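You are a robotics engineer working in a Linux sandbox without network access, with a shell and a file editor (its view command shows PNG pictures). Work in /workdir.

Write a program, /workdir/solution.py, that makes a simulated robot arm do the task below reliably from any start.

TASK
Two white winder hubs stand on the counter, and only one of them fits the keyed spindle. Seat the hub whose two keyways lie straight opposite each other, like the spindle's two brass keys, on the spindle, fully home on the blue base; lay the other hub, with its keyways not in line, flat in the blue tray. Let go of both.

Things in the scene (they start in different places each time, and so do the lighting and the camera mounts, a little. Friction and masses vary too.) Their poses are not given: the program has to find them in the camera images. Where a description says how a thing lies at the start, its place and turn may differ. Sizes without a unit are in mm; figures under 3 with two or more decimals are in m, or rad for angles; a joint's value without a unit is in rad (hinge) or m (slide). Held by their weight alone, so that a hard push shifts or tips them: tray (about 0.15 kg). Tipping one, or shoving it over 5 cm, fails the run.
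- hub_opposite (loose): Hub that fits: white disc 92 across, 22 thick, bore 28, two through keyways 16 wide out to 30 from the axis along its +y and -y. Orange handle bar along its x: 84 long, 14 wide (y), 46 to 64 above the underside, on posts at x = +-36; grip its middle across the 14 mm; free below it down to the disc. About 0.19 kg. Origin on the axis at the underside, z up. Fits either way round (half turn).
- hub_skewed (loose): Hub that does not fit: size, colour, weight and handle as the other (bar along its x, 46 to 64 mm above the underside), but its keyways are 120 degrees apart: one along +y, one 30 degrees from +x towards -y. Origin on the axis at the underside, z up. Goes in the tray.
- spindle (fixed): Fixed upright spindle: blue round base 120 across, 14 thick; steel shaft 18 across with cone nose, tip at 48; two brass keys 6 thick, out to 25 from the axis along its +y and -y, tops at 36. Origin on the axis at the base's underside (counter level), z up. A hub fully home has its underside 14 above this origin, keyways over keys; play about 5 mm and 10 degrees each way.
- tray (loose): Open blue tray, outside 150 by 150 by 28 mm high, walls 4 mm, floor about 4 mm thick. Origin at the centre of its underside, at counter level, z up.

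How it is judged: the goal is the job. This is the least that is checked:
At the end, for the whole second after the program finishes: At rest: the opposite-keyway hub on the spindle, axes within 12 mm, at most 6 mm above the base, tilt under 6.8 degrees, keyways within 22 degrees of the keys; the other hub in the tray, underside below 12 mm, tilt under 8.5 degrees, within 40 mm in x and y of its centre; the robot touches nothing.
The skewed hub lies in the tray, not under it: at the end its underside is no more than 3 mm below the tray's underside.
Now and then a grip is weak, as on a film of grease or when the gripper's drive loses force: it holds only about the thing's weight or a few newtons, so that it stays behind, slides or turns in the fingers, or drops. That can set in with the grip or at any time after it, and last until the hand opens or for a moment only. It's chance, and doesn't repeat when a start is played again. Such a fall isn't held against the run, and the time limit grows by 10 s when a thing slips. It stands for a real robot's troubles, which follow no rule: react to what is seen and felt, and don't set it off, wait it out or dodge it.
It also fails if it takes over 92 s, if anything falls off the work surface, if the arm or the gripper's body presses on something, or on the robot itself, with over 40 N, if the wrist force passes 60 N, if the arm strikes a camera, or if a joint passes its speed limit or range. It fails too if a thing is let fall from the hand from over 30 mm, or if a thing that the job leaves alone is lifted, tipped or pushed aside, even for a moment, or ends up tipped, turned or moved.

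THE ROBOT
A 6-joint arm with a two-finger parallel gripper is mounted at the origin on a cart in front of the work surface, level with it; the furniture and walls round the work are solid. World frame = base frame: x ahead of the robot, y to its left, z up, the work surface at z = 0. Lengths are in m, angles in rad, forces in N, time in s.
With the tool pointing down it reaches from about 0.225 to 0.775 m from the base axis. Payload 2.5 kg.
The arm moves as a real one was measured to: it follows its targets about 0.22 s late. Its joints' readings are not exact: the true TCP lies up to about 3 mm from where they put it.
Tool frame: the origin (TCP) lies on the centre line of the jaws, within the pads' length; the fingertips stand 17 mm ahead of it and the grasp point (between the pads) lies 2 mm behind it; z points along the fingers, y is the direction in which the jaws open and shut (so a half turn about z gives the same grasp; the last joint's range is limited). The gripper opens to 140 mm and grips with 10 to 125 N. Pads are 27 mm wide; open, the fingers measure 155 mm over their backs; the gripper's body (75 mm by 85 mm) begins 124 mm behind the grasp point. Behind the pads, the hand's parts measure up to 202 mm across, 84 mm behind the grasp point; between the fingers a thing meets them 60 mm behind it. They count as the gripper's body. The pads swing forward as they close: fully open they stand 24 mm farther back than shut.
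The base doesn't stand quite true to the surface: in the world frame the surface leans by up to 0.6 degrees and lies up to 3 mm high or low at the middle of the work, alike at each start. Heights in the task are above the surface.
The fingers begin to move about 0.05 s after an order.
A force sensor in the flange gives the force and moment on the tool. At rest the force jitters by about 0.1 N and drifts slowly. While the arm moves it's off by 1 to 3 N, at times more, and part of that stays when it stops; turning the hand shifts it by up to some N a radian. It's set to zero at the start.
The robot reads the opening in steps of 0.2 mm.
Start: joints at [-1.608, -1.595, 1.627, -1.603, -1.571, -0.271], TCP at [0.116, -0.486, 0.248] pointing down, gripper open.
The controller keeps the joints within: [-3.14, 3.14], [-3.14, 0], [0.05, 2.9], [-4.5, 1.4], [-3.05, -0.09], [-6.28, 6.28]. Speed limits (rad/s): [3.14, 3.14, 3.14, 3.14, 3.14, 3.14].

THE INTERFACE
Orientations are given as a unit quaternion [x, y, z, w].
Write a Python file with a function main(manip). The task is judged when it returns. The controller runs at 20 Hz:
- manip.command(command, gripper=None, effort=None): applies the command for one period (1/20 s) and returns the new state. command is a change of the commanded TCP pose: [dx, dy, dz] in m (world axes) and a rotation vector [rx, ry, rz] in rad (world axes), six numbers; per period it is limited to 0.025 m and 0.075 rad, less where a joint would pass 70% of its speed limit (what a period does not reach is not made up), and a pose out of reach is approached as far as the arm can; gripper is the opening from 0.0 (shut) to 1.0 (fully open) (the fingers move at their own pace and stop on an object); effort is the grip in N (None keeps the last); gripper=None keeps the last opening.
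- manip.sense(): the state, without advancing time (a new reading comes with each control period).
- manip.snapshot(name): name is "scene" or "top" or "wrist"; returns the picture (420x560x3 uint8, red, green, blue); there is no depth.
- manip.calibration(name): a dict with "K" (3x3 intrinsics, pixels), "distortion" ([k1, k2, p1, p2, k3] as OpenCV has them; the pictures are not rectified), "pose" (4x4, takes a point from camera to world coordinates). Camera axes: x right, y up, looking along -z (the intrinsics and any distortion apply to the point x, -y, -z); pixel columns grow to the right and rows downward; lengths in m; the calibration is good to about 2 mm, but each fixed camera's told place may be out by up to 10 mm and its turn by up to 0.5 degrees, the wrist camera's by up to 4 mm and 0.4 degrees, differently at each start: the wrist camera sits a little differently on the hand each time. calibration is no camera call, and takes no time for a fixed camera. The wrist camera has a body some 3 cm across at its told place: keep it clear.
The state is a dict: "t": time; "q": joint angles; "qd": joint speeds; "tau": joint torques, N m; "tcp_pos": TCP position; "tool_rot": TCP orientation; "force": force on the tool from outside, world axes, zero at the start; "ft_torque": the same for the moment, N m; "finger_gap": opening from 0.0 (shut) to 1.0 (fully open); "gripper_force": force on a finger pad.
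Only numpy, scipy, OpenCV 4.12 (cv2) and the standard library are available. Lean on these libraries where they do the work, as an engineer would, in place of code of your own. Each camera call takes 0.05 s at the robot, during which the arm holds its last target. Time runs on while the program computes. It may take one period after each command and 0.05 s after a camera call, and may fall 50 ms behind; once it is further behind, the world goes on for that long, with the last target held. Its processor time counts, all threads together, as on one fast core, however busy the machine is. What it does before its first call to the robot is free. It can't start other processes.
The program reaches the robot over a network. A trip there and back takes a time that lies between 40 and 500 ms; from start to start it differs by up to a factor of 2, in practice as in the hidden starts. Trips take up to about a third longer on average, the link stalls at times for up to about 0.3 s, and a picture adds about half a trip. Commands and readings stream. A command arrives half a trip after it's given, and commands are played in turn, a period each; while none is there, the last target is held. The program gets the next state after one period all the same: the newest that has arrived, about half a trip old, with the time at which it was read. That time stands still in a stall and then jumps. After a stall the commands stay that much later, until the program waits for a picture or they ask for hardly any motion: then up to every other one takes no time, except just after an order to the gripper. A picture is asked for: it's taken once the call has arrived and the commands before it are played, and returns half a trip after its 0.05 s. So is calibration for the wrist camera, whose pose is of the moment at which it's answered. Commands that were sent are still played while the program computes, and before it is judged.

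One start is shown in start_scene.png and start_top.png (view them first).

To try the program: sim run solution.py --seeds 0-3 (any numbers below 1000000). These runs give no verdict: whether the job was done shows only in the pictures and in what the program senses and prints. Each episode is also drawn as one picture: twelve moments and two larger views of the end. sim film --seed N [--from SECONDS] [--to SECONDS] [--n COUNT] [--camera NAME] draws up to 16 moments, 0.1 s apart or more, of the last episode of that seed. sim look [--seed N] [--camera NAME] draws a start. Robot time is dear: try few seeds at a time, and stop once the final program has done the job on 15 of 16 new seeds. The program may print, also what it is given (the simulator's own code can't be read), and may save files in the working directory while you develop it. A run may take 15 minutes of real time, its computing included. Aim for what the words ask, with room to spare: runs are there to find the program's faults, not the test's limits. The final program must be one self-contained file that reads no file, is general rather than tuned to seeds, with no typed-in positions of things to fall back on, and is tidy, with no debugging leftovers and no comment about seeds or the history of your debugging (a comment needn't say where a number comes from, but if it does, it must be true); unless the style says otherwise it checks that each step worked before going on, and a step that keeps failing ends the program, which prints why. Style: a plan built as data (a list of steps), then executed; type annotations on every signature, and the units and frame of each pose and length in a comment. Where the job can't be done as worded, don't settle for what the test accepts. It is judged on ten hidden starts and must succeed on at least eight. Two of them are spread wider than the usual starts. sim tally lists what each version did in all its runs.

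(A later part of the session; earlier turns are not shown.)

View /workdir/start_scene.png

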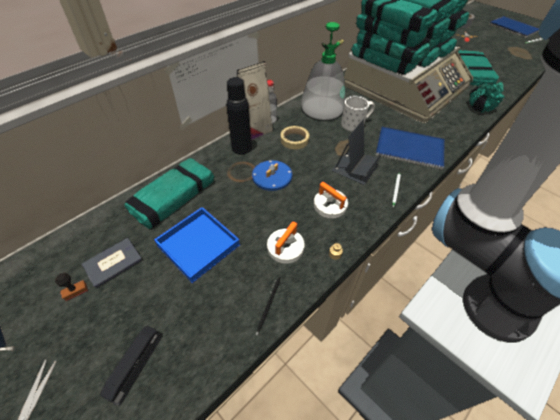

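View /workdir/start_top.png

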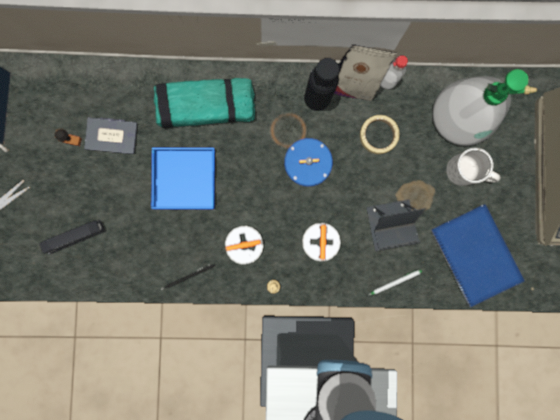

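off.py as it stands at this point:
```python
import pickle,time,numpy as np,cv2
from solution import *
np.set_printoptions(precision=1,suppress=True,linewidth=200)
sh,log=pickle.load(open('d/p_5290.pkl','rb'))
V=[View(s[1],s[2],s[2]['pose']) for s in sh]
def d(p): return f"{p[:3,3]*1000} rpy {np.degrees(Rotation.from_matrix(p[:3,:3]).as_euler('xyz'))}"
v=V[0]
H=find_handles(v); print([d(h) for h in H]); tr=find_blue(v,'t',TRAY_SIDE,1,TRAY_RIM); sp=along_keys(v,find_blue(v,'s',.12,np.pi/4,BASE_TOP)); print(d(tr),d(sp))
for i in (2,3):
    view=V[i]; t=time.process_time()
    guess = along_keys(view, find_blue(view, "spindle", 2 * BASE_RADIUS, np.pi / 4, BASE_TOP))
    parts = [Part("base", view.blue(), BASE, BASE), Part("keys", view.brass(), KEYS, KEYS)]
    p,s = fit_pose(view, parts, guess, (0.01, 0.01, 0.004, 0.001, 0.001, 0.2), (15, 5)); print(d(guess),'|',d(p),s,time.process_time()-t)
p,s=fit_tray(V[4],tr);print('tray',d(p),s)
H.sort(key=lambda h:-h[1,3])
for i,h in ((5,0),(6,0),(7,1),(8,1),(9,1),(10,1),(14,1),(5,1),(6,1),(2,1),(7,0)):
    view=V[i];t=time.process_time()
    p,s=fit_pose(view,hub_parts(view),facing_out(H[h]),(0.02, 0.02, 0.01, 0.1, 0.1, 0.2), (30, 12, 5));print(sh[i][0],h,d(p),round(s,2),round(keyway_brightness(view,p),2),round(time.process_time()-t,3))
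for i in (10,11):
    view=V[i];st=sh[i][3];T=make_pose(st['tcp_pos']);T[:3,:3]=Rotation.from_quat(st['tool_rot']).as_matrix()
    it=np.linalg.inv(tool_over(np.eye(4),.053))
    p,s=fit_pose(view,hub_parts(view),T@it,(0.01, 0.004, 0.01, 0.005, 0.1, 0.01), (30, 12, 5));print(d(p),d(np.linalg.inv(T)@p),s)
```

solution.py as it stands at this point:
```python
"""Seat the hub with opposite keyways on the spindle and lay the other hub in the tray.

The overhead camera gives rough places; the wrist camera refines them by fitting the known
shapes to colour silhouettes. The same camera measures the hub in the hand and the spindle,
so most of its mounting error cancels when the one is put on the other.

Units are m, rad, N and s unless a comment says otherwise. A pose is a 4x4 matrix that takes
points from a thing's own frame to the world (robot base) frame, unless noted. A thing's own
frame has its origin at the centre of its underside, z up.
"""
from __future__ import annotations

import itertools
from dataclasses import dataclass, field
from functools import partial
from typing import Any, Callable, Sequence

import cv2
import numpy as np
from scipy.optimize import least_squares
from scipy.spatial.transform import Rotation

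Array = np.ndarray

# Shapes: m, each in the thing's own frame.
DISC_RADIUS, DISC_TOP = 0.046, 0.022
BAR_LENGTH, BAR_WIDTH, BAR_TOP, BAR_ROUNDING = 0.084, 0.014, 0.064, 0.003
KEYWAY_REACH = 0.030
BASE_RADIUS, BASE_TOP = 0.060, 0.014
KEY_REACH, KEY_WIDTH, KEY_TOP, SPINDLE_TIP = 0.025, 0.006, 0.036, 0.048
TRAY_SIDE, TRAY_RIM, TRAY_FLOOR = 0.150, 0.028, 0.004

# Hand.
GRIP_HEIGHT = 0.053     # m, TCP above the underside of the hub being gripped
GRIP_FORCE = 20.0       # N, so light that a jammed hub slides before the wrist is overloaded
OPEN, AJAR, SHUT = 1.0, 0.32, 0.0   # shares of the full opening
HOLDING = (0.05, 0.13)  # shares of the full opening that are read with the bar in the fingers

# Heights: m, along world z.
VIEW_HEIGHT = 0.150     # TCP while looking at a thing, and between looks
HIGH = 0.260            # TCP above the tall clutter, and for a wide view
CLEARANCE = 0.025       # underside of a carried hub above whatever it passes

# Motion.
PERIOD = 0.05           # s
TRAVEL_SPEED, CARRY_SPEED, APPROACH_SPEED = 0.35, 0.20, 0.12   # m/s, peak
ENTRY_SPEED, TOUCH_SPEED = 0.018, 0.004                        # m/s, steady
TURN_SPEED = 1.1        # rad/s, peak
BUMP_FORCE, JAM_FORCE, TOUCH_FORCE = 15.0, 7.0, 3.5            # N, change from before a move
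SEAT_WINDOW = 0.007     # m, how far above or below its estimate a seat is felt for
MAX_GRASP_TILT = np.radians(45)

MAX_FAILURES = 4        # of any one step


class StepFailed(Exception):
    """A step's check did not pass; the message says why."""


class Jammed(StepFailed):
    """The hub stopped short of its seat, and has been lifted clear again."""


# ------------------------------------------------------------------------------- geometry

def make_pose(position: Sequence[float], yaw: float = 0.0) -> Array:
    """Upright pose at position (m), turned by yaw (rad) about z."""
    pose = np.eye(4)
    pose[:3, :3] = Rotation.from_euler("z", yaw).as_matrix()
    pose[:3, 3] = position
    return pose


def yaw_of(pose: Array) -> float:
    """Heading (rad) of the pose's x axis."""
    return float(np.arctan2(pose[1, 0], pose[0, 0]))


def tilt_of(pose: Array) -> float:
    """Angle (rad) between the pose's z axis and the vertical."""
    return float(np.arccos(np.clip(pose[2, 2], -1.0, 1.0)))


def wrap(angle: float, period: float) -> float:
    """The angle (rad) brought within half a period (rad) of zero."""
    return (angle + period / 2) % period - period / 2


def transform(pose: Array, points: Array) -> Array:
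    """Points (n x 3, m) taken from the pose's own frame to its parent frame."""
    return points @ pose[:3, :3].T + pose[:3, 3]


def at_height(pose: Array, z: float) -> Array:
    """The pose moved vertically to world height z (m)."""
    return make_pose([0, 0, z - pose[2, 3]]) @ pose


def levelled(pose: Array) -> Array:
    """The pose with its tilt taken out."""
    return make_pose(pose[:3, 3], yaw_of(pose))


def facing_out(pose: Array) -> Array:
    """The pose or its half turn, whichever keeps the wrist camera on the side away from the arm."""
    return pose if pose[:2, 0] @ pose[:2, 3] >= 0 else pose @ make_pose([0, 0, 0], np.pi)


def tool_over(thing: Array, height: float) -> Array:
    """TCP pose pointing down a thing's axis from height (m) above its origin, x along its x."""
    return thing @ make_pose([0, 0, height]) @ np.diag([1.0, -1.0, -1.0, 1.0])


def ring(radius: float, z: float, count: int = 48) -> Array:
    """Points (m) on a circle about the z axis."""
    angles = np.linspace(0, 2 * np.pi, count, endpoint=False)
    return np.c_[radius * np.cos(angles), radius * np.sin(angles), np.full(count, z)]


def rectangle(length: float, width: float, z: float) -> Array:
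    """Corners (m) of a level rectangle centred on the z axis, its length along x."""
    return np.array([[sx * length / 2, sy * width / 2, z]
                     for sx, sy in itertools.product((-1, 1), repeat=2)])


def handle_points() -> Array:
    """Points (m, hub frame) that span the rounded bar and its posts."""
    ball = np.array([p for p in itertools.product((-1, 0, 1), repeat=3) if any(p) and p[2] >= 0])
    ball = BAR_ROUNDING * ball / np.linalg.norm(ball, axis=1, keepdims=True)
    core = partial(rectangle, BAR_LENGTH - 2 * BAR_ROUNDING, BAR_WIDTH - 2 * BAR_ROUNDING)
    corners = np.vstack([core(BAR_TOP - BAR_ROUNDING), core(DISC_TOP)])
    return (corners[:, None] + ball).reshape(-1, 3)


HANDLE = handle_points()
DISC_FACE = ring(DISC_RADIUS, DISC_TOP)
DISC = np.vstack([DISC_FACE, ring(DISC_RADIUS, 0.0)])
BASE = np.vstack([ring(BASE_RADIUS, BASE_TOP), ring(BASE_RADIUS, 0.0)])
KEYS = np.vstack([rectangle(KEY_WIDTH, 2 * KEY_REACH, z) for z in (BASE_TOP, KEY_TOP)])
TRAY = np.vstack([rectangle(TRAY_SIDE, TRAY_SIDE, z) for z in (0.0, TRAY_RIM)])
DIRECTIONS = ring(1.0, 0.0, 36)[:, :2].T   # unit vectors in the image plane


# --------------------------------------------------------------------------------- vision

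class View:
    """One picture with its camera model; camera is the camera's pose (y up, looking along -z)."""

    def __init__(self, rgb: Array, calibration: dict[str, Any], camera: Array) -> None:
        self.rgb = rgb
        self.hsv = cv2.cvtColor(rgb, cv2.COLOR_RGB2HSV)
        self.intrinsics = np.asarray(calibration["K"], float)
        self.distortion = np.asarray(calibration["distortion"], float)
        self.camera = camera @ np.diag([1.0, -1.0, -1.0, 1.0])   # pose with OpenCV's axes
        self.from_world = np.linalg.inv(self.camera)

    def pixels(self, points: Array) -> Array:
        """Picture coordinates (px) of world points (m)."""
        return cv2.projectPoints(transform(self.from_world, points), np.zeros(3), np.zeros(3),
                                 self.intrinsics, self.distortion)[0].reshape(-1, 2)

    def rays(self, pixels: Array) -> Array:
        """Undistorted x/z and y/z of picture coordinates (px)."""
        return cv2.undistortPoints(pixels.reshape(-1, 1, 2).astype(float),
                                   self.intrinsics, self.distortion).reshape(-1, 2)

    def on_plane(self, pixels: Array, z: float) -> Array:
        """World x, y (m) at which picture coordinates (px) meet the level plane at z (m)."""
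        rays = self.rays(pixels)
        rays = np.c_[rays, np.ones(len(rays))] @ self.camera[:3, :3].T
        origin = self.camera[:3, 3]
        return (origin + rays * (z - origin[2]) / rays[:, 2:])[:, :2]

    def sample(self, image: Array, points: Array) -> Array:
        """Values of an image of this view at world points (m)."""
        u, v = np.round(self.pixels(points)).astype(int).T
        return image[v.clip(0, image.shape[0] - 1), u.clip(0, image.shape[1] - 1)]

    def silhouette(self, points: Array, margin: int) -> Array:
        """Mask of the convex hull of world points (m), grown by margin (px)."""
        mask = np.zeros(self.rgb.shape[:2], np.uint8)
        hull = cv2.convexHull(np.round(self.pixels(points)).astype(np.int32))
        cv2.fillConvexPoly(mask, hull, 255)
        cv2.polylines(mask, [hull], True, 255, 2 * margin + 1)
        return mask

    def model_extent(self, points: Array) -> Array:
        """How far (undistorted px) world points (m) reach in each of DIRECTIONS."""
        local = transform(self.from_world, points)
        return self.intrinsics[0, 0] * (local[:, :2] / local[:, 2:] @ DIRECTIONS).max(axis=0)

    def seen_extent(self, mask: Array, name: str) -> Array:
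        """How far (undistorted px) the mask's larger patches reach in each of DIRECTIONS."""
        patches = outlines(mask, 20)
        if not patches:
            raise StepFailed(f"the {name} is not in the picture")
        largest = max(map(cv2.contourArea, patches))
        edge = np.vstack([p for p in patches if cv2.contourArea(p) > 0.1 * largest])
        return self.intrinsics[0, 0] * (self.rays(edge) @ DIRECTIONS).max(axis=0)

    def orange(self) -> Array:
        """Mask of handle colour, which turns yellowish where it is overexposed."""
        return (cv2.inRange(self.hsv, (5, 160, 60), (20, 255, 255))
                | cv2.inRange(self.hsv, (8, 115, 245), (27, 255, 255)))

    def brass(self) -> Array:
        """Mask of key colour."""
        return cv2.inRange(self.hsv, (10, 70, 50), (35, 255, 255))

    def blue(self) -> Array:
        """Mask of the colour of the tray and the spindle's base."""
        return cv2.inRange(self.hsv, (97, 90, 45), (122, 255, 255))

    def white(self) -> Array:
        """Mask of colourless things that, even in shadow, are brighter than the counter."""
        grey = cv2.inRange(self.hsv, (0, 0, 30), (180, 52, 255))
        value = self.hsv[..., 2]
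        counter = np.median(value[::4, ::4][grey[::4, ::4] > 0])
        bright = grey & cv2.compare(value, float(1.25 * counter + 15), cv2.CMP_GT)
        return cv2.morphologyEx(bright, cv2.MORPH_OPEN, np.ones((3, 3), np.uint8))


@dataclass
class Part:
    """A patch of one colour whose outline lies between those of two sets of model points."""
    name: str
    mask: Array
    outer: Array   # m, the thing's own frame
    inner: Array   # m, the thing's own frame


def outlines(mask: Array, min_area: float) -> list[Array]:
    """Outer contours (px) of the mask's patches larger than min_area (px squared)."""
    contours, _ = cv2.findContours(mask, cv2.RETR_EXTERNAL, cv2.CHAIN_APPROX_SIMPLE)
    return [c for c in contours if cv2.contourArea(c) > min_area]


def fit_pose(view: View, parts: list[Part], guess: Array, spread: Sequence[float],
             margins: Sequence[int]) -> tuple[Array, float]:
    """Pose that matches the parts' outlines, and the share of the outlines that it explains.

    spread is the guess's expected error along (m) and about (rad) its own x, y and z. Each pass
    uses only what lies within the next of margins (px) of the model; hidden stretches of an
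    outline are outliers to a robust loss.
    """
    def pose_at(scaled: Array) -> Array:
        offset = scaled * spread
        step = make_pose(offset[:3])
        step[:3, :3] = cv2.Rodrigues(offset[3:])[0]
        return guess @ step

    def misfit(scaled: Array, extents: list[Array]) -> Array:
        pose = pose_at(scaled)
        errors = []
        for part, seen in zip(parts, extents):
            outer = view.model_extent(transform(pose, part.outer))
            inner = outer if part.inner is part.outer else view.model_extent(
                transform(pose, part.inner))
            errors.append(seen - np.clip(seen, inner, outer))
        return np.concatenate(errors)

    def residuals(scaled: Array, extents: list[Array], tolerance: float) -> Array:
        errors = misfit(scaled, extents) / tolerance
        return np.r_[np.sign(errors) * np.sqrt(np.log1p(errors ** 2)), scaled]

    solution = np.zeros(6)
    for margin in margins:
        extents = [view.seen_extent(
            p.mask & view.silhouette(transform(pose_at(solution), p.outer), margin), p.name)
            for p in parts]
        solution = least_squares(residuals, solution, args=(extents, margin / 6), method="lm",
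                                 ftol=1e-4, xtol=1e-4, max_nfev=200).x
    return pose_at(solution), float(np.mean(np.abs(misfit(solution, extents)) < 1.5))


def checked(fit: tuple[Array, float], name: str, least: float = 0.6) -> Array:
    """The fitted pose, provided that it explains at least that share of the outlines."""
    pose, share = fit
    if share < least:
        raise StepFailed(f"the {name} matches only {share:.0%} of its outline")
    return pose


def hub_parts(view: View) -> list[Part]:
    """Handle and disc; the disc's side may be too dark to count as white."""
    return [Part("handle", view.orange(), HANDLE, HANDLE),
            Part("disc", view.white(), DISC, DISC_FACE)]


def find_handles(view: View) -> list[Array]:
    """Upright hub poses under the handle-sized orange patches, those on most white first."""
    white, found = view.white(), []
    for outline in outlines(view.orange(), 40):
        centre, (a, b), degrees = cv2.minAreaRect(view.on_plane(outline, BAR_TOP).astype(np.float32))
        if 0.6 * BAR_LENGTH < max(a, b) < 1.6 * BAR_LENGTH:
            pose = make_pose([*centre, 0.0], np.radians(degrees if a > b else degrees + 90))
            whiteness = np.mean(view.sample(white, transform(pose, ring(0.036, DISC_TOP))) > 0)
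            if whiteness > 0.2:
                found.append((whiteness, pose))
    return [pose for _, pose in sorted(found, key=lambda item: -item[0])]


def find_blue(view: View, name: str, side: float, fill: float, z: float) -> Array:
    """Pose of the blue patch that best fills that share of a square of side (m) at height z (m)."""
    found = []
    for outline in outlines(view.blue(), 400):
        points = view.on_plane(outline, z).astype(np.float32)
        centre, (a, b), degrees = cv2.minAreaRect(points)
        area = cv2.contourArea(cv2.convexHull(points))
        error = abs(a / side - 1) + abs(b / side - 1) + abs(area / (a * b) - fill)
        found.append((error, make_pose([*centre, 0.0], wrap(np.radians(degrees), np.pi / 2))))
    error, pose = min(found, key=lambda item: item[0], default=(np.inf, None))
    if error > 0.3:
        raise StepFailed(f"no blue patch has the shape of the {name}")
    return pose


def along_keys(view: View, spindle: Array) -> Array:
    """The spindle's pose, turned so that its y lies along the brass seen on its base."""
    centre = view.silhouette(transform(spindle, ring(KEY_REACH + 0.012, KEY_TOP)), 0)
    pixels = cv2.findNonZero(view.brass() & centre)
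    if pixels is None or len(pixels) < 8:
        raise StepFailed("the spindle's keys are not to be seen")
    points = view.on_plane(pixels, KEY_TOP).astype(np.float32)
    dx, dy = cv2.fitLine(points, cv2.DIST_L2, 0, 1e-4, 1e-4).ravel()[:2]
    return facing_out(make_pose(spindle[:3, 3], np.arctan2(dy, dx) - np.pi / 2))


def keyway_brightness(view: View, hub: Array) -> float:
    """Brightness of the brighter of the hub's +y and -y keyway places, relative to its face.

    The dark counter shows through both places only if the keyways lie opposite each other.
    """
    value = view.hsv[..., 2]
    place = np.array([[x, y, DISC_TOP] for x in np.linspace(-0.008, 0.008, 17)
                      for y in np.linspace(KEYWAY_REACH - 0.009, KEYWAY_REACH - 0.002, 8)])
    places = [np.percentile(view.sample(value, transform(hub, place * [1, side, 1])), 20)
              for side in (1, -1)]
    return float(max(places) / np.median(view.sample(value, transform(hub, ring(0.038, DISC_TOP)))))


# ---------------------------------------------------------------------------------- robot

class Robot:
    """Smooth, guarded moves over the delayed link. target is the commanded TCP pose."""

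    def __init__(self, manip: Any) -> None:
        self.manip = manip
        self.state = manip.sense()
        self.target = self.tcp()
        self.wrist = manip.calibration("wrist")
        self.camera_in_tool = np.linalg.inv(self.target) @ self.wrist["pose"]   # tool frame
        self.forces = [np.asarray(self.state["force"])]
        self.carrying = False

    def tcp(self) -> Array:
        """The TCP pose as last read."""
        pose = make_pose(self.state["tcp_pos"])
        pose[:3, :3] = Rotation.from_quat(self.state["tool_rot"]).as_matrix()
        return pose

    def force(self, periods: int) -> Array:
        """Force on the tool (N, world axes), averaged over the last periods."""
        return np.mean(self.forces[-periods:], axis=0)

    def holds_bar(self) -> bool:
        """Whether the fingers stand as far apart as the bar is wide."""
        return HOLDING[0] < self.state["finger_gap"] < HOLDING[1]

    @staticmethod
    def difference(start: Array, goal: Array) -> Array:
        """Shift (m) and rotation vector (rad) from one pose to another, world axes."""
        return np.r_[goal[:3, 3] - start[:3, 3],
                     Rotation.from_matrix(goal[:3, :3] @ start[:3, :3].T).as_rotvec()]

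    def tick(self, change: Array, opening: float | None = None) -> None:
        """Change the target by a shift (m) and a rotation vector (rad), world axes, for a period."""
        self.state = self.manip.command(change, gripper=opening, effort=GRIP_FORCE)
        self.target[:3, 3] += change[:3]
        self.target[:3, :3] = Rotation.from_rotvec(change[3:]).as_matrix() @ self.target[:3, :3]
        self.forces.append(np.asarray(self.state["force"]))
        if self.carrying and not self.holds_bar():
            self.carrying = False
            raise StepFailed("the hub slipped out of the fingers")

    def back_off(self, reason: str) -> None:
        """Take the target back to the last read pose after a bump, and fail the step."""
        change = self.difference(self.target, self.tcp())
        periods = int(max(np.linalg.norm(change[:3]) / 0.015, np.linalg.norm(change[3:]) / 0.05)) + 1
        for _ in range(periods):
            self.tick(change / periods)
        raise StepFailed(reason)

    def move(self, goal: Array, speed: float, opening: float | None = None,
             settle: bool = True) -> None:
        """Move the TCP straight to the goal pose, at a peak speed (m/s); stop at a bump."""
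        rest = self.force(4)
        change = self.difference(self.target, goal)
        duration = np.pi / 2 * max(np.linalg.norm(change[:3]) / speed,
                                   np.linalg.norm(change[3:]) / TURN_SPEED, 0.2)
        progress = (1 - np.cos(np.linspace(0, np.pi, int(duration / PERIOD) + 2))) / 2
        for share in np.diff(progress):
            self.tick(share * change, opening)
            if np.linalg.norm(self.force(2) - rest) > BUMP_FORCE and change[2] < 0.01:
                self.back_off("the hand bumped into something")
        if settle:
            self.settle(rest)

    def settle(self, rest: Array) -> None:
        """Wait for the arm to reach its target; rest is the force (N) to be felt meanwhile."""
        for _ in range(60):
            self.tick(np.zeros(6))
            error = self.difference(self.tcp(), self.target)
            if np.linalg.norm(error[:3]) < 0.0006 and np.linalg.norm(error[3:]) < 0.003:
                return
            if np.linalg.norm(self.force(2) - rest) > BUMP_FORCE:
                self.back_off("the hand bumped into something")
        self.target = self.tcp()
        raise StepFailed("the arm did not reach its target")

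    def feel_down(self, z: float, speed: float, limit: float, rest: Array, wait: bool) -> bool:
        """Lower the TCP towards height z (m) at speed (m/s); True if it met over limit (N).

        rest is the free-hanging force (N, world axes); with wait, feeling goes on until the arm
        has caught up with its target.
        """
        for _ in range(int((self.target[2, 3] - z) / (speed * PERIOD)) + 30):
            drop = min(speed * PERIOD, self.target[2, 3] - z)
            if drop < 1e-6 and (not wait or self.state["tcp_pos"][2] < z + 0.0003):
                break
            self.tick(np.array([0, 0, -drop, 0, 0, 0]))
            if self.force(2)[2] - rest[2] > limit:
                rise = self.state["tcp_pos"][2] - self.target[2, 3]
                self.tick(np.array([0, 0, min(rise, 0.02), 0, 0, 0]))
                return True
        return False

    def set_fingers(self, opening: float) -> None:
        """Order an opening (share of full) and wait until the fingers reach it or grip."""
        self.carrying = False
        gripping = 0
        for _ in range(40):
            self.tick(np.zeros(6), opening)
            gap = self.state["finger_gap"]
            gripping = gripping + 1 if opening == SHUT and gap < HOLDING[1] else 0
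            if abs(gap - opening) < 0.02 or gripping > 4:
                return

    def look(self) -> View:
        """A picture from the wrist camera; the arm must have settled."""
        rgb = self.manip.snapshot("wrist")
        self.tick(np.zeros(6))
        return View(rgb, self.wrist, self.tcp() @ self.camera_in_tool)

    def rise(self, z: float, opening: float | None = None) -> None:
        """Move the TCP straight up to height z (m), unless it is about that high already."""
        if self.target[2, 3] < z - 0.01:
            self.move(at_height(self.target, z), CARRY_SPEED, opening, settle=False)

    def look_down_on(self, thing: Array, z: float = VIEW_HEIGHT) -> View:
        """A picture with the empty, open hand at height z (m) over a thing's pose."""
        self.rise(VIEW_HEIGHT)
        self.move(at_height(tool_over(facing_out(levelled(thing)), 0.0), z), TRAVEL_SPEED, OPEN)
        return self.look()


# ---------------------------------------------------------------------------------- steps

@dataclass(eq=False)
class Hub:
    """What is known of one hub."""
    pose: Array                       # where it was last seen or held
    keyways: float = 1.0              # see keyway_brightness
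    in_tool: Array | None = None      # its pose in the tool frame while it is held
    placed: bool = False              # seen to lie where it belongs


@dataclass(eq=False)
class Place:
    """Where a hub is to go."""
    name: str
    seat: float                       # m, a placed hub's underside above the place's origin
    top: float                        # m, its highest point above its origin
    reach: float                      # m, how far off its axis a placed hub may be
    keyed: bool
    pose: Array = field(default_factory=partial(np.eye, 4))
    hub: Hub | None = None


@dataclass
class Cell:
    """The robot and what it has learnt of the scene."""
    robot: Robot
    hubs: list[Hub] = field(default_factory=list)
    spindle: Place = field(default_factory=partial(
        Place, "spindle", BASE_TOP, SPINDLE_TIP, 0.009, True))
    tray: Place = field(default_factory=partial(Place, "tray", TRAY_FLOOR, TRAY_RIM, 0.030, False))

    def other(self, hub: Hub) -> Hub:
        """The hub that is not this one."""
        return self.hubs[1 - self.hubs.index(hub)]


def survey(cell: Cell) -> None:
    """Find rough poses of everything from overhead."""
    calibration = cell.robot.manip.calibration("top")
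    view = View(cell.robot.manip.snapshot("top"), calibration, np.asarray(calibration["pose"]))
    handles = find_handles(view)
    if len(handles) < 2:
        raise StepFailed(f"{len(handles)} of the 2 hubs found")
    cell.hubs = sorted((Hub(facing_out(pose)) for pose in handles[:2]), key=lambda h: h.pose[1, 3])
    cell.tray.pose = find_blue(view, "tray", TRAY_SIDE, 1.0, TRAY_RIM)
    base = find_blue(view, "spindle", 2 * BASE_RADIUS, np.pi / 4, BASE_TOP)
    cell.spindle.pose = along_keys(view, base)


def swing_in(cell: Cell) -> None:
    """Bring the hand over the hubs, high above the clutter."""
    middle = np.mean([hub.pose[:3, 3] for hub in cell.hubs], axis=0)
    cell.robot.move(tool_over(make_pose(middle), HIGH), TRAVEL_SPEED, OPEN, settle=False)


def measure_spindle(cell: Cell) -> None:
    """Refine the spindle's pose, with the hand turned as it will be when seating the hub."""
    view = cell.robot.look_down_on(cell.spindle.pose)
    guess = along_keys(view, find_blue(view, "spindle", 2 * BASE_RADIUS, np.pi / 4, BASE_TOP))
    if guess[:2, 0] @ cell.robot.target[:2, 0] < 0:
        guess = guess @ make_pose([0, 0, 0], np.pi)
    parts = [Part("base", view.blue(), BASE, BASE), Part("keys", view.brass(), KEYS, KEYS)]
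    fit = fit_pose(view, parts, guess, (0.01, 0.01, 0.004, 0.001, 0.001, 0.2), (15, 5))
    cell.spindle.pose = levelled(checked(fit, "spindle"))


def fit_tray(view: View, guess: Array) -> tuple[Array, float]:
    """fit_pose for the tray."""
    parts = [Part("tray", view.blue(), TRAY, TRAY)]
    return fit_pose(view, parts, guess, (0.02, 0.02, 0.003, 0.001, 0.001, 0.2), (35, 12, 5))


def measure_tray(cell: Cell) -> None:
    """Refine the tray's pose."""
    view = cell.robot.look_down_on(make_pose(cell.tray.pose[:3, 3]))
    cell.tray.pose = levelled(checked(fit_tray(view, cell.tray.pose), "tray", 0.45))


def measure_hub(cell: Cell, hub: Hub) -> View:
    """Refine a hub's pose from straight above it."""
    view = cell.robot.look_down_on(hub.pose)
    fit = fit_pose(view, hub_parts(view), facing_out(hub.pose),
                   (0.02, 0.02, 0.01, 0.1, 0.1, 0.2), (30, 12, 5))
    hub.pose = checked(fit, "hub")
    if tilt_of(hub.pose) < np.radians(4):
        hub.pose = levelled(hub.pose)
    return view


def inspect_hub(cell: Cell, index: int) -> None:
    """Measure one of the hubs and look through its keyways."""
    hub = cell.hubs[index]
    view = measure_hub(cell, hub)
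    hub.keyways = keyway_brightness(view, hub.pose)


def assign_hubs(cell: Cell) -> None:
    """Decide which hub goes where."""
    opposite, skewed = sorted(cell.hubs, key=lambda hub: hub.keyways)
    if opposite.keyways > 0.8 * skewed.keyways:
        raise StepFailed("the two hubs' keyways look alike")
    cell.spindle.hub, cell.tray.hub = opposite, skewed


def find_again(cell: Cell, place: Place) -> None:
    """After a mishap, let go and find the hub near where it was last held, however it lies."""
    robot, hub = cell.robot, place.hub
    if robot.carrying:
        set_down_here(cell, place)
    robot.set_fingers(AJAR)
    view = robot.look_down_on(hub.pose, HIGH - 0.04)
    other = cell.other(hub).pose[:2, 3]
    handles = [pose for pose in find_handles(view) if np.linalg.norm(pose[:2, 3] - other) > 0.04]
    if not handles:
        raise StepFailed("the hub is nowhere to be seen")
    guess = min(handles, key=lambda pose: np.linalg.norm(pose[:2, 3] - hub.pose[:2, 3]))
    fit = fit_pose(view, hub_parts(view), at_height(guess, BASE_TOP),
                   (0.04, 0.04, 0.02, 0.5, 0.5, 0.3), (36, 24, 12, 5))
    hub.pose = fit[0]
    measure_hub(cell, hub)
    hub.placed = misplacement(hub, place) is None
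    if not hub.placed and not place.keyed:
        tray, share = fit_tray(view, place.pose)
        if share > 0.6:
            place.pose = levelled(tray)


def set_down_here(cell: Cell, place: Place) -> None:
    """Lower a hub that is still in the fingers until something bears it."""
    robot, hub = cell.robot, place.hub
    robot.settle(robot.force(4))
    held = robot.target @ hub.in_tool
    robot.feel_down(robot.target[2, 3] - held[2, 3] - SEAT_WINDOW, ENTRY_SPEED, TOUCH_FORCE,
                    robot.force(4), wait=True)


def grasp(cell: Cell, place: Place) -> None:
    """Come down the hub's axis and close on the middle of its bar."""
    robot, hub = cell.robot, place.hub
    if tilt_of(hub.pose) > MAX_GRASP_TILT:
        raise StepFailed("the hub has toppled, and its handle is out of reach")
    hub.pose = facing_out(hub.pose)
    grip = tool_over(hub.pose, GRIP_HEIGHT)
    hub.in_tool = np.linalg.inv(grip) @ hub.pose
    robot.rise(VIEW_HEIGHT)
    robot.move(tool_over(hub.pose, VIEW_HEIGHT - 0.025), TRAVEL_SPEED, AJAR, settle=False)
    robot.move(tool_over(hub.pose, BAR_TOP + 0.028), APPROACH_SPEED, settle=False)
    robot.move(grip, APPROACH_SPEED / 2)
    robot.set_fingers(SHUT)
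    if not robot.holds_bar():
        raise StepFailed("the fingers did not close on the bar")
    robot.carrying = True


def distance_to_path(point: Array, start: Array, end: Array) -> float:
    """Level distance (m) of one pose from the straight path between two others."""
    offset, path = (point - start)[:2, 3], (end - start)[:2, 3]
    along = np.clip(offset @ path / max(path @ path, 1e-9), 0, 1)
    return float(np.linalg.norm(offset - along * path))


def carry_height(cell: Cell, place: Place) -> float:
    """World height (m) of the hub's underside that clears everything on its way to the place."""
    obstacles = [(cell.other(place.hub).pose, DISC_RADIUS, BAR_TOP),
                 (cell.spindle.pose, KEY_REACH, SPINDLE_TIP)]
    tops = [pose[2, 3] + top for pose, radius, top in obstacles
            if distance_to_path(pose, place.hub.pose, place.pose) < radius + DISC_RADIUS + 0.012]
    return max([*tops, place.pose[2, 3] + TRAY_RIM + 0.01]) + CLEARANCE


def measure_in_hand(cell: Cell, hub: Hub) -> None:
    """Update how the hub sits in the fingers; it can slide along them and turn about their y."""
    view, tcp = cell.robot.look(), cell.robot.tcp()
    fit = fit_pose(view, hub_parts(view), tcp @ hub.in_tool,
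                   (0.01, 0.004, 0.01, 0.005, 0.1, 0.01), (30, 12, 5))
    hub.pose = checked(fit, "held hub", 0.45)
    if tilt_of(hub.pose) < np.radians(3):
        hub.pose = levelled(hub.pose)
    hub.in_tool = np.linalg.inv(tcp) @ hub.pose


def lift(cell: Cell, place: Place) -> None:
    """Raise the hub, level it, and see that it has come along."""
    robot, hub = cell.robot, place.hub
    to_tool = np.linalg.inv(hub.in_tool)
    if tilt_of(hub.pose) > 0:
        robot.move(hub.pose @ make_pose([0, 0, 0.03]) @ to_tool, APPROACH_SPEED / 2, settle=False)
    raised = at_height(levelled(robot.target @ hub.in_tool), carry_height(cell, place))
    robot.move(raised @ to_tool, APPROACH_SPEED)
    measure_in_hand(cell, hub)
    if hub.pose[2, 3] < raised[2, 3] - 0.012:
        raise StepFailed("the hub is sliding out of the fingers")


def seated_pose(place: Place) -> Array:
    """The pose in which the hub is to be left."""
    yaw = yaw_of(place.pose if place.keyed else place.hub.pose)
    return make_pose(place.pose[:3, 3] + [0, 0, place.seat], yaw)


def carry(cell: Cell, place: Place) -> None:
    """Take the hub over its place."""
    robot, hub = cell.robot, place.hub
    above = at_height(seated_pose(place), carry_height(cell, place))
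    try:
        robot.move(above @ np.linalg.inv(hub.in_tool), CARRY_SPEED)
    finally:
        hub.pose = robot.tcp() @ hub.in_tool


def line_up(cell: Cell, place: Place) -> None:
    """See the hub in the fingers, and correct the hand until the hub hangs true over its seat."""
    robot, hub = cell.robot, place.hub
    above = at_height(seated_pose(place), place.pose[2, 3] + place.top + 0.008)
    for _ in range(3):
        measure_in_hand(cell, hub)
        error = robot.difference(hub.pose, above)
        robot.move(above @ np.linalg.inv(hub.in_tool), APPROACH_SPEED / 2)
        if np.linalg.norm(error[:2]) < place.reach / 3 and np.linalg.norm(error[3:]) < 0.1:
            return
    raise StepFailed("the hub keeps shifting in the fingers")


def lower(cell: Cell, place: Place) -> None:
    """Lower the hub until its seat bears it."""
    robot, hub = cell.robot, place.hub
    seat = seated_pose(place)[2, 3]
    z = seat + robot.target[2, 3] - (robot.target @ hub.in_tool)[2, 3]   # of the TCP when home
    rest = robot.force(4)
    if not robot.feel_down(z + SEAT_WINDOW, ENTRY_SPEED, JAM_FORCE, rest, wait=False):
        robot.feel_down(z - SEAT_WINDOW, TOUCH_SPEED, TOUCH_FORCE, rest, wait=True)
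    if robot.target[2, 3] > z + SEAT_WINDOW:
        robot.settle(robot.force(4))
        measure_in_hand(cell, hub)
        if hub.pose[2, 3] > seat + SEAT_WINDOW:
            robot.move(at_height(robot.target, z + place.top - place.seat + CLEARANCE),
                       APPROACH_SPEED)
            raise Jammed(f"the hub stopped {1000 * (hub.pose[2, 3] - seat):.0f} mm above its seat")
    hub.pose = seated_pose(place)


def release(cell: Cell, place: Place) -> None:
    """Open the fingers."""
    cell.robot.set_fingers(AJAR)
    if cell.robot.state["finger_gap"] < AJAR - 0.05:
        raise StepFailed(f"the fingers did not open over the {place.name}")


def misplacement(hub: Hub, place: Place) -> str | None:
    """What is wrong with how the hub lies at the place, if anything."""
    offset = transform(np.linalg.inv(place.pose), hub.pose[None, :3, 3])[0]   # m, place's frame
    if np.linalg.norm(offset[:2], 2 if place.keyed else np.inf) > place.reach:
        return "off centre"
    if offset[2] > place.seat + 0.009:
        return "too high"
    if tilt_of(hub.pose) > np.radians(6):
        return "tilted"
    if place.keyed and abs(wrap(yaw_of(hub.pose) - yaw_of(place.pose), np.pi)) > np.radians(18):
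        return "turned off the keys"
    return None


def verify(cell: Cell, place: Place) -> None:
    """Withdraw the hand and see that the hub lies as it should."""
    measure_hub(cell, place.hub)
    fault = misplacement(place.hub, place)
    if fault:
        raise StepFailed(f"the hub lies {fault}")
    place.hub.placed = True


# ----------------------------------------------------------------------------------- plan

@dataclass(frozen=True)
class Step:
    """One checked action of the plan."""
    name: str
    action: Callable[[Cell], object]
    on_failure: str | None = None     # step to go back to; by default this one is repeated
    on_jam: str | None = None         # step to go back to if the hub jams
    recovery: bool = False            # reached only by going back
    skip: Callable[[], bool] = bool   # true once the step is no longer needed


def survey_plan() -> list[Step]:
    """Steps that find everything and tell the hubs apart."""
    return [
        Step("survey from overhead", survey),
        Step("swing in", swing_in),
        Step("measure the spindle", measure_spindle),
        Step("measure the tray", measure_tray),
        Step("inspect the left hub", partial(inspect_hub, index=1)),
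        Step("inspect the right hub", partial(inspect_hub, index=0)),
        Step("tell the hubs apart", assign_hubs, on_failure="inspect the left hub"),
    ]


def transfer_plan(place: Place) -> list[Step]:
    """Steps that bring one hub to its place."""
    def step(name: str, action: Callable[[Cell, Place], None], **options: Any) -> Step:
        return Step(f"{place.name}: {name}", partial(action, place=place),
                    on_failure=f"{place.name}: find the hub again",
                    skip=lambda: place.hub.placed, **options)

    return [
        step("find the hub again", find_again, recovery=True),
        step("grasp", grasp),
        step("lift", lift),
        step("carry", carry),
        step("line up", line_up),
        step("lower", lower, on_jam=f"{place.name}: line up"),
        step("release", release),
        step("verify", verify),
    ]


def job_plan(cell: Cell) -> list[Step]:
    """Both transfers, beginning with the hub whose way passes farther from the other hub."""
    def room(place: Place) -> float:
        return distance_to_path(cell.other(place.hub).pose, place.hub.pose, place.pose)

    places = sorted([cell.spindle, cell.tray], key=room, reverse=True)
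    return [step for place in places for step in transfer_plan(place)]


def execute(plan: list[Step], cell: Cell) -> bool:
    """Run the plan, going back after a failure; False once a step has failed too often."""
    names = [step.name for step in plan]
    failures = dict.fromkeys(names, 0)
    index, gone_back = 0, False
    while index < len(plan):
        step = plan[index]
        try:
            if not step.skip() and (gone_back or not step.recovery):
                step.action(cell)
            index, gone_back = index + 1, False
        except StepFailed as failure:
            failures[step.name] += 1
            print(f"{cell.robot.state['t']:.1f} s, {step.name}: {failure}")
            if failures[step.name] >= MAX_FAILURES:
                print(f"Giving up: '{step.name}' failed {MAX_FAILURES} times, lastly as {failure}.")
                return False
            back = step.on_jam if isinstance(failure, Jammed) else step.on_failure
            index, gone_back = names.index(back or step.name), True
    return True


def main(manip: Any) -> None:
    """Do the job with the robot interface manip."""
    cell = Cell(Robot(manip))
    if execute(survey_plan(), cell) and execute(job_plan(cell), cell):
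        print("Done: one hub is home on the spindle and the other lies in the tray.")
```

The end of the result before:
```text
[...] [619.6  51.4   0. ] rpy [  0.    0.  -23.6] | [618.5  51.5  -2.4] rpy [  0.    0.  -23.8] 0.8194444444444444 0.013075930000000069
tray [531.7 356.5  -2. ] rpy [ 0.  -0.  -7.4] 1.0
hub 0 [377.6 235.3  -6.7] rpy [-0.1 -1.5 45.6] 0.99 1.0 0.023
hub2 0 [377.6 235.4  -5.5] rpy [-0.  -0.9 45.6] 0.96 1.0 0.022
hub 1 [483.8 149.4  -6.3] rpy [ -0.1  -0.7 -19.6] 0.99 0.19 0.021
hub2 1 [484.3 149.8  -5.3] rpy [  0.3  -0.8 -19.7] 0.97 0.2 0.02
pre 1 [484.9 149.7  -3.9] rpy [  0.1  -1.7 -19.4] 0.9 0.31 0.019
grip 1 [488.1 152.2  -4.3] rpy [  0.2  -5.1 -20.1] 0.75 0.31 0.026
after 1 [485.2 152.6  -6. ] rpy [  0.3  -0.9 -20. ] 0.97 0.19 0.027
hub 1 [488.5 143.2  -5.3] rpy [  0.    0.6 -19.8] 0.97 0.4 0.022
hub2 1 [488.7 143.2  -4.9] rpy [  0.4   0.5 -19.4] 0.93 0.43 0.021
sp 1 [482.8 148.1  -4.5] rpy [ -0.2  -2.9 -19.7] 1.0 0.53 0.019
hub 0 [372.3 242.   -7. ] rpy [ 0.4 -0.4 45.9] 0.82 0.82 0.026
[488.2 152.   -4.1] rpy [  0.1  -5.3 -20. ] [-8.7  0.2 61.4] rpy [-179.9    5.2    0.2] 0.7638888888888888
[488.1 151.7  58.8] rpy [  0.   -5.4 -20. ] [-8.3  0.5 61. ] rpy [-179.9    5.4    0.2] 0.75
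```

```bash
cd /workdir; cat >> off.py <<'E'
print()
tiles=[]
for i,h in ((6,0),(7,1),(9,1),(10,1)):
    view=V[i]
    p,s=fit_pose(view,hub_parts(view),facing_out(H[h]),(0.02, 0.02, 0.01, 0.001, 0.001, 0.2), (30, 12, 5)); print(d(p))
    for q in hub_parts(view):
        e=view.seen_extent(q.mask&view.silhouette(transform(p,q.outer),5),'')
        print(q.name,e-view.model_extent(transform(p,q.outer)))
    im=view.rgb[...,::-1].copy(); im[view.white()>0]=im[view.white()>0]*[1,.8,1]
    im=cv2.resize(im,None,fx=4,fy=4,interpolation=cv2.INTER_NEAREST)
    for P in (HANDLE,DISC):
        cv2.polylines(im,[cv2.convexHull((view.pixels(transform(p,P))*4+1.5).round().astype(np.int32))],True,(0,255,0),1)
    tiles.append(im[140*4:380*4,170*4:360*4])
cv2.imwrite('m.png',np.hstack(tiles))
E
python3 off.py | tail -13
```

View /workdir/m.png

```text
[377.7 235.3  -4.7] rpy [ 0.  -0.  45.5]
handle [-0.7 -0.4 -0.5 -0.4 -0.1  0.   0.1  0.2  0.3  0.2  0.1 -0.2 -0.2 -0.3 -0.3 -0.1 -0.1 -0.2 -0.4 -0.2 -0.  -0.3 -0.6 -0.6 -0.6 -0.8 -1.3 -2.1 -1.6 -1.1 -1.  -1.  -0.9 -0.9 -0.8 -0.8]
disc [ 0.6  0.4  0.4  0.3  0.2  0.3 -0.  -0.  -1.  -2.9 -0.5 -0.2 -0.2 -0.6  0.1 -0.1  0.4 -0.  -0.1  0.7  0.7  0.9  0.7  0.5  0.4  0.9  0.2  0.1  0.5  0.8  0.3  0.1 -0.6 -0.1  1.4  0.5]
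[483.7 149.5  -5.8] rpy [ -0.   -0.  -19.6]
handle [-0.5 -0.3 -0.2 -0.4 -0.4 -0.4 -0.2  0.1  0.3  0.4  0.3  0.1 -0.2 -0.3 -0.3 -0.3 -0.2 -0.2  0.2 -0.6  0.  -0.2 -0.5 -0.7 -0.7 -0.8 -1.3 -0.8 -0.5 -0.2 -0.3 -0.4 -0.6 -0.8 -0.8 -1. ]
disc [ 0.   0.3  0.9  0.3  0.6  0.1  0.   0.1 -0.4 -2.  -0.5 -0.1 -0.3 -0.4  0.  -0.1  0.2  0.1 -0.2  0.9  1.2  1.1  1.1  0.6  0.3  0.2  0.2 -0.1  0.2  0.9  0.2 -0.1  0.2  0.5  1.1  0.8]
[484.4 149.8  -3.8] rpy [  0.   -0.  -19.3]
handle [ 0.  -0.4 -0.4 -0.3  0.   0.3  0.5  0.7  0.8  1.   0.6  0.5  0.2 -0.  -0.1  0.1 -0.2 -0.3 -0.2 -0.3  0.1 -0.7 -0.8 -0.7 -0.5 -0.5 -1.  -1.6 -1.  -0.5 -0.5 -0.6 -0.6 -0.5 -0.3 -0.5]
disc [-0.2  0.  -1.9 -3.6 -1.2 -0.3 -0.2 -0.3 -0.8 -2.8 -0.8 -0.7 -0.6 -0.8  0.2 -0.4 -1.9 -5.2 -1.7  0.9  1.3  1.4  1.4  1.   0.2  1.3  0.2  0.5  0.3  0.7  0.5  0.7 -0.5  0.7  1.7  0.9]
[486.  152.7  -3.7] rpy [  0.   -0.  -19.9]
handle [-1.  -7.9 -6.8 -5.4 -4.4 -3.3 -2.1 -0.8 -0.   0.7  0.6  0.4  0.1 -0.1 -0.3 -0.3 -0.5 -0.6 -0.1 -0.8  0.  -0.5 -0.5 -0.6 -0.6 -0.7 -1.3 -1.1 -1.5 -0.9 -0.9 -1.  -0.9 -0.7 -0.4 -0.5]
disc [  1.3   0.8   1.    0.2  -0.2  -1.9  -3.9  -8.4 -14.9 -23.8 -23.5 -14.6  -7.5  -2.9  -0.6  -0.3   0.5   0.1   0.1   0.8   1.4   1.    1.    0.8   0.4   1.    0.3   0.    0.    0.7   0.6   1.   -0.5
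   0.2   1.8   1.2]
```

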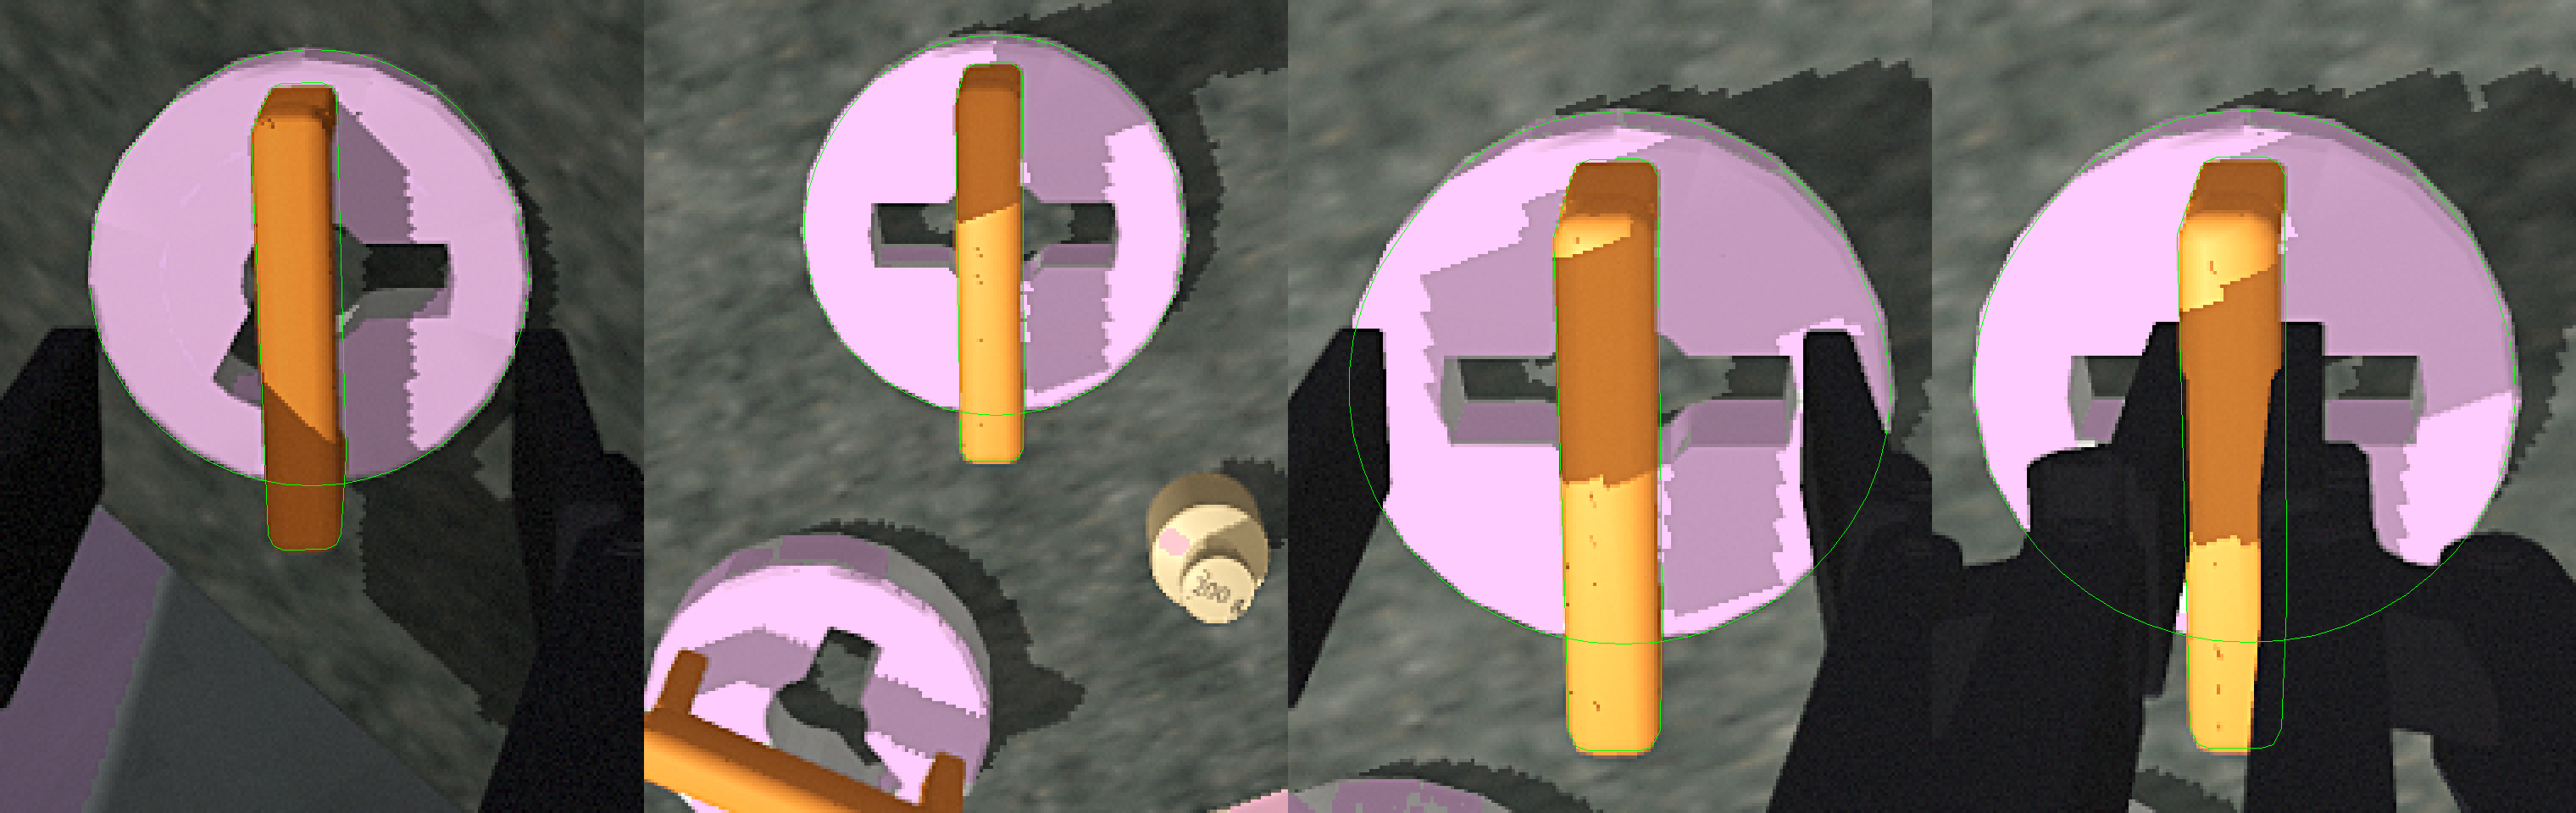

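```bash
cd /workdir; python3 - <<'E'
s=open('solution.py').read()
s=s.replace("KEYWAY_REACH = 0.030\n","POST_SPAN = 0.082       # over the posts' outer faces\nKEYWAY_REACH = 0.030\n")
s=s.replace('''    core = partial(rectangle, BAR_LENGTH - 2 * BAR_ROUNDING, BAR_WIDTH - 2 * BAR_ROUNDING)
    corners = np.vstack([core(BAR_TOP - BAR_ROUNDING), core(DISC_TOP)])
''','''    corners = np.vstack([rectangle(length - 2 * BAR_ROUNDING, BAR_WIDTH - 2 * BAR_ROUNDING, z)
                         for length, z in ((BAR_LENGTH, BAR_TOP - BAR_ROUNDING),
                                           (POST_SPAN, DISC_TOP))])
''')
s=s.replace("(self.rays(edge) @ DIRECTIONS).max(axis=0)\n","(self.rays(edge) @ DIRECTIONS).max(axis=0) + HALF_PIXEL\n")
s=s.replace("# unit vectors in the image plane\n","# unit vectors in the image plane\nHALF_PIXEL = 0.4        # px, about how far a true edge lies beyond a mask's last pixel centres\n")
s=s.replace('''def find_handles(''','''def held_hub_parts(view: View) -> list[Part]:
    """Handle and disc, of which the fingers may hide what lies away from the camera."""
    handle = np.where(HANDLE[:, :1] > 0, HANDLE, HANDLE * [1, 0, 1])
    return [Part("handle", view.orange(), HANDLE, handle),
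            Part("disc", view.white(), DISC, DISC_FACE[DISC_FACE[:, 0] > -0.015])]


def find_handles(''')
s=s.replace("fit_pose(view, hub_parts(view), tcp @ hub.in_tool","fit_pose(view, held_hub_parts(view), tcp @ hub.in_tool")
open('solution.py','w').write(s)
E
sed -i 's/hub_parts(view),T@it/held_hub_parts(view),T@it/' off.py; python3 off.py | head -19
cat > mk.sh <<'E'
# dev wrapper: solution + tracing and picture recording
cat solution.py trace.py ${1:-/dev/null} > dev.py
E
cat > trace.py <<'E'

import pickle as _pk, time as _tm
np.set_printoptions(precision=1,suppress=True,linewidth=200)
_rec=[];_log=[];_C=[]
def _d(p): return f"{p[:3,3]*1000} {np.degrees(Rotation.from_matrix(p[:3,:3]).as_euler('xyz'))}"
_fit=fit_pose
def fit_pose(view,parts,guess,spread,margins):
    r=_fit(view,parts,guess,spread,margins)
    _rec.append((_C[0].state['t'],view.rgb,view.intrinsics,view.distortion,view.camera,parts[0].name,guess,spread,margins,r))
    print(f"  {_C[0].state['t']:.1f} fit {parts[0].name} {_d(r[0])} {r[1]:.2f} tcp {_C[0].tcp()[:3,3]*1000}")
    return r
_kb=keyway_brightness
def keyway_brightness(v,h):
    r=_kb(v,h); print('  keyways %.2f'%r); return r
_tick=Robot.tick
def _t(self,c,o=None):
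    try: _tick(self,c,o)
    finally: _log.append((self.target[:3,3].copy(),self.state))
Robot.tick=_t
_fd=Robot.feel_down
def _f(self,z,*a,**k):
    r=_fd(self,z,*a,**k); print(f"  {self.state['t']:.1f} feel to {z*1000:.1f} -> {r} at {self.state['tcp_pos'][2]*1000:.1f}"); return r
Robot.feel_down=_f
_init=Robot.__init__
def _i(self,m): _C.append(self); _init(self,m)
Robot.__init__=_i
_main=main
def main(m):
    try: _main(m)
    finally:
        n=f"d/r_{int(_tm.time()*1000)%10**9}.pkl"; print(n); _pk.dump((_rec,_log),open(n,'wb'))
E
sh mk.sh; sim run dev.py --seeds 0-1
```

```text
['[496.1 149.9   0. ] rpy [  0.    0.  155.9]', '[386.7 240.8   0. ] rpy [ 0.   0.  45.6]']
[543.5 358.6   0. ] rpy [ 0.   0.  -7.7] [629.6  53.    0. ] rpy [  0.    0.  -23.1]
[619.4  51.1   0. ] rpy [  0.    0.  -23.3] | [618.8  51.4  -0.6] rpy [ -0.   0. -23.] 0.8888888888888888 0.012304910000000002
[619.6  51.4   0. ] rpy [  0.    0.  -23.6] | [618.9  51.5  -0.9] rpy [  0.   -0.  -23.9] 0.8611111111111112 0.011199580000000098
tray [531.9 356.5  -0.9] rpy [ 0.  -0.  -7.4] 1.0
hub 0 [378.5 235.8  -2.6] rpy [-0.1 -0.9 45.7] 0.99 1.0 0.018
hub2 0 [378.6 236.   -1.9] rpy [-0.  -0.3 45.6] 0.99 1.0 0.017
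hub 1 [485.2 148.7  -1.3] rpy [ -0.2  -0.2 -19.5] 0.99 0.2 0.018
hub2 1 [485.6 149.1  -1.2] rpy [  0.2  -0.2 -19.6] 0.99 0.2 0.018
pre 1 [486.  149.1  -1.2] rpy [  0.1  -0.9 -19.4] 0.92 0.26 0.018
grip 1 [488.9 151.5  -1.5] rpy [ -0.1  -3.9 -20. ] 0.79 0.3 0.024
after 1 [486.6 151.8  -1.2] rpy [  0.1  -0.3 -20. ] 0.99 0.19 0.026
hub 1 [487.9 144.9  -1.5] rpy [ -0.2   0.4 -20. ] 0.97 0.41 0.02
hub2 1 [488.2 144.8  -1.8] rpy [  0.2   0.2 -19.6] 0.97 0.4 0.02
sp 1 [485.7 146.6  -0.3] rpy [ -0.3  -2.1 -19.5] 1.0 0.52 0.016
hub 0 [375.  239.9  -3.5] rpy [-0.4 -0.2 45.9] 0.83 0.78 0.023
[487.8 151.7  -0.2] rpy [  0.   -1.2 -19.6] [-9.   0.7 57.5] rpy [-180.     1.2   -0.2] 1.0
[487.5 151.6  62.6] rpy [ -0.   -1.  -19.8] [-8.8  0.8 57.3] rpy [180.   1.  -0.] 1.0

seed 0: ran (48.87 s)
  peaks (forces smoothed over 0.04 s; joint_speed as a share of its limit): {'wrist_N': 17.61, 'joint_speed': 0.44}
  printed:
      5.9 fit base [613.   34.5   1.7] [  0.    0.  -27.2] 0.93 tcp [619.7  31.9 150. ]
      8.6 fit tray [546.4 423.2   1. ] [0.  0.  4.5] 1.00 tcp [557.  421.3 150. ]
      10.8 fit handle [548.2 221.2   0.2] [ 0.3 -0.6 46.9] 1.00 tcp [556.7 223.3 150. ]
      keyways 1.35
      13.9 fit handle [405.8 138.9   1.2] [  0.6  -0.1 -40.3] 0.99 tcp [411.2 137.2 150. ]
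      keyways 0.24
      20.5 fit handle [549.4 221.8  65.3] [ 0.1 -1.8 46.9] 1.00 tcp [548.  221.2 116.7]
      23.0 fit handle [546.2 422.8  63.2] [ 0.1 -1.4 47.1] 1.00 tcp [545.  422.5 115.2]
      25.6 feel to 63.9 -> False at 70.3
      27.9 feel to 49.9 -> True at 56.9
      30.6 fit handle [545.7 422.7   2.4] [ 0.   0.2 46.7] 0.99 tcp [546.4 423.2 150. ]
      37.6 fit handle [405.9 138.2  74.7] [  0.1  -0.8 -40.3] 1.00 tcp [405.6 138.9 127.6]
      40.4 fit handle [613.   34.4  74.6] [  0.1  -1.3 -27.2] 1.00 tcp [612.4  35.2 127.4]
      43.2 feel to 75.5 -> False at 82.2
      45.2 feel to 61.5 -> True at 69.6
      47.4 fit handle [613.   35.4  15.3] [  0.6  -0.3 -27.1] 0.86 tcp [613.   34.5 150. ]
    Done: one hub is home on the spindle and the other lies in the tray.
    d/r_213915344.pkl
seed 1: ran (36.36 s)
  peaks (forces smoothed over 0.04 s; joint_speed as a share of its limit): {'wrist_N': 32.34, 'joint_speed': 0.44}
  printed:
      5.8 fit base [647.6 114.9   1. ] [-0.   0.  27.5] 0.89 tcp [641.3 124.3 150. ]
      8.7 fit tray [481.5 461.   -0.3] [ 0. -0. -1.] 1.00 tcp [476.9 465.6 150. ]
      11.0 fit handle [447.2 186.1   1.9] [-1.5  0.1 35.3] 0.65 tcp [442.8 196.  150. ]
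      keyways 0.73
      12.8 fit handle [419.2  71.5  -0.2] [-0.5 -0.2 48.3] 1.00 tcp [414.7  82.9 150. ]
      keyways 0.37
      17.7 fit handle [445.3 190.4  55.2] [ -0.1 -12.   35.8] 0.68 tcp [447.1 186.1 115.5]
      21.0 fit handle [482.7 459.7  67.3] [-0.1  8.9 35.8] 0.85 tcp [493.5 463.9 121.8]
      22.8 fit handle [483.5 464.8  32.7] [ -0.3 -17.7  36.1] 0.76 tcp [485.4 460.1  91. ]
      24.4 fit handle [480.8 458.   39.7] [ 0.  18.3 35.5] 0.99 tcp [498.  466.5  91.4]
    25.6 s, tray: line up: the hub keeps shifting in the fingers
      27.8 feel to 48.0 -> True at 60.2
    30.4 s, tray: find the hub again: the hub is nowhere to be seen
    31.9 s, tray: find the hub again: the hub is nowhere to be seen
    33.4 s, tray: find the hub again: the hub is nowhere to be seen
    34.9 s, tray: find the hub again: the hub is nowhere to be seen
    Giving up: 'tray: find the hub again' failed 4 times, lastly as the hub is nowhere to be seen.
    d/r_213903194.pkl
seed 0 drawn, picture: /workdir/pics/film_4_0.png
seed 1 drawn, picture: /workdir/pics/film_4_1.png
2 run
```

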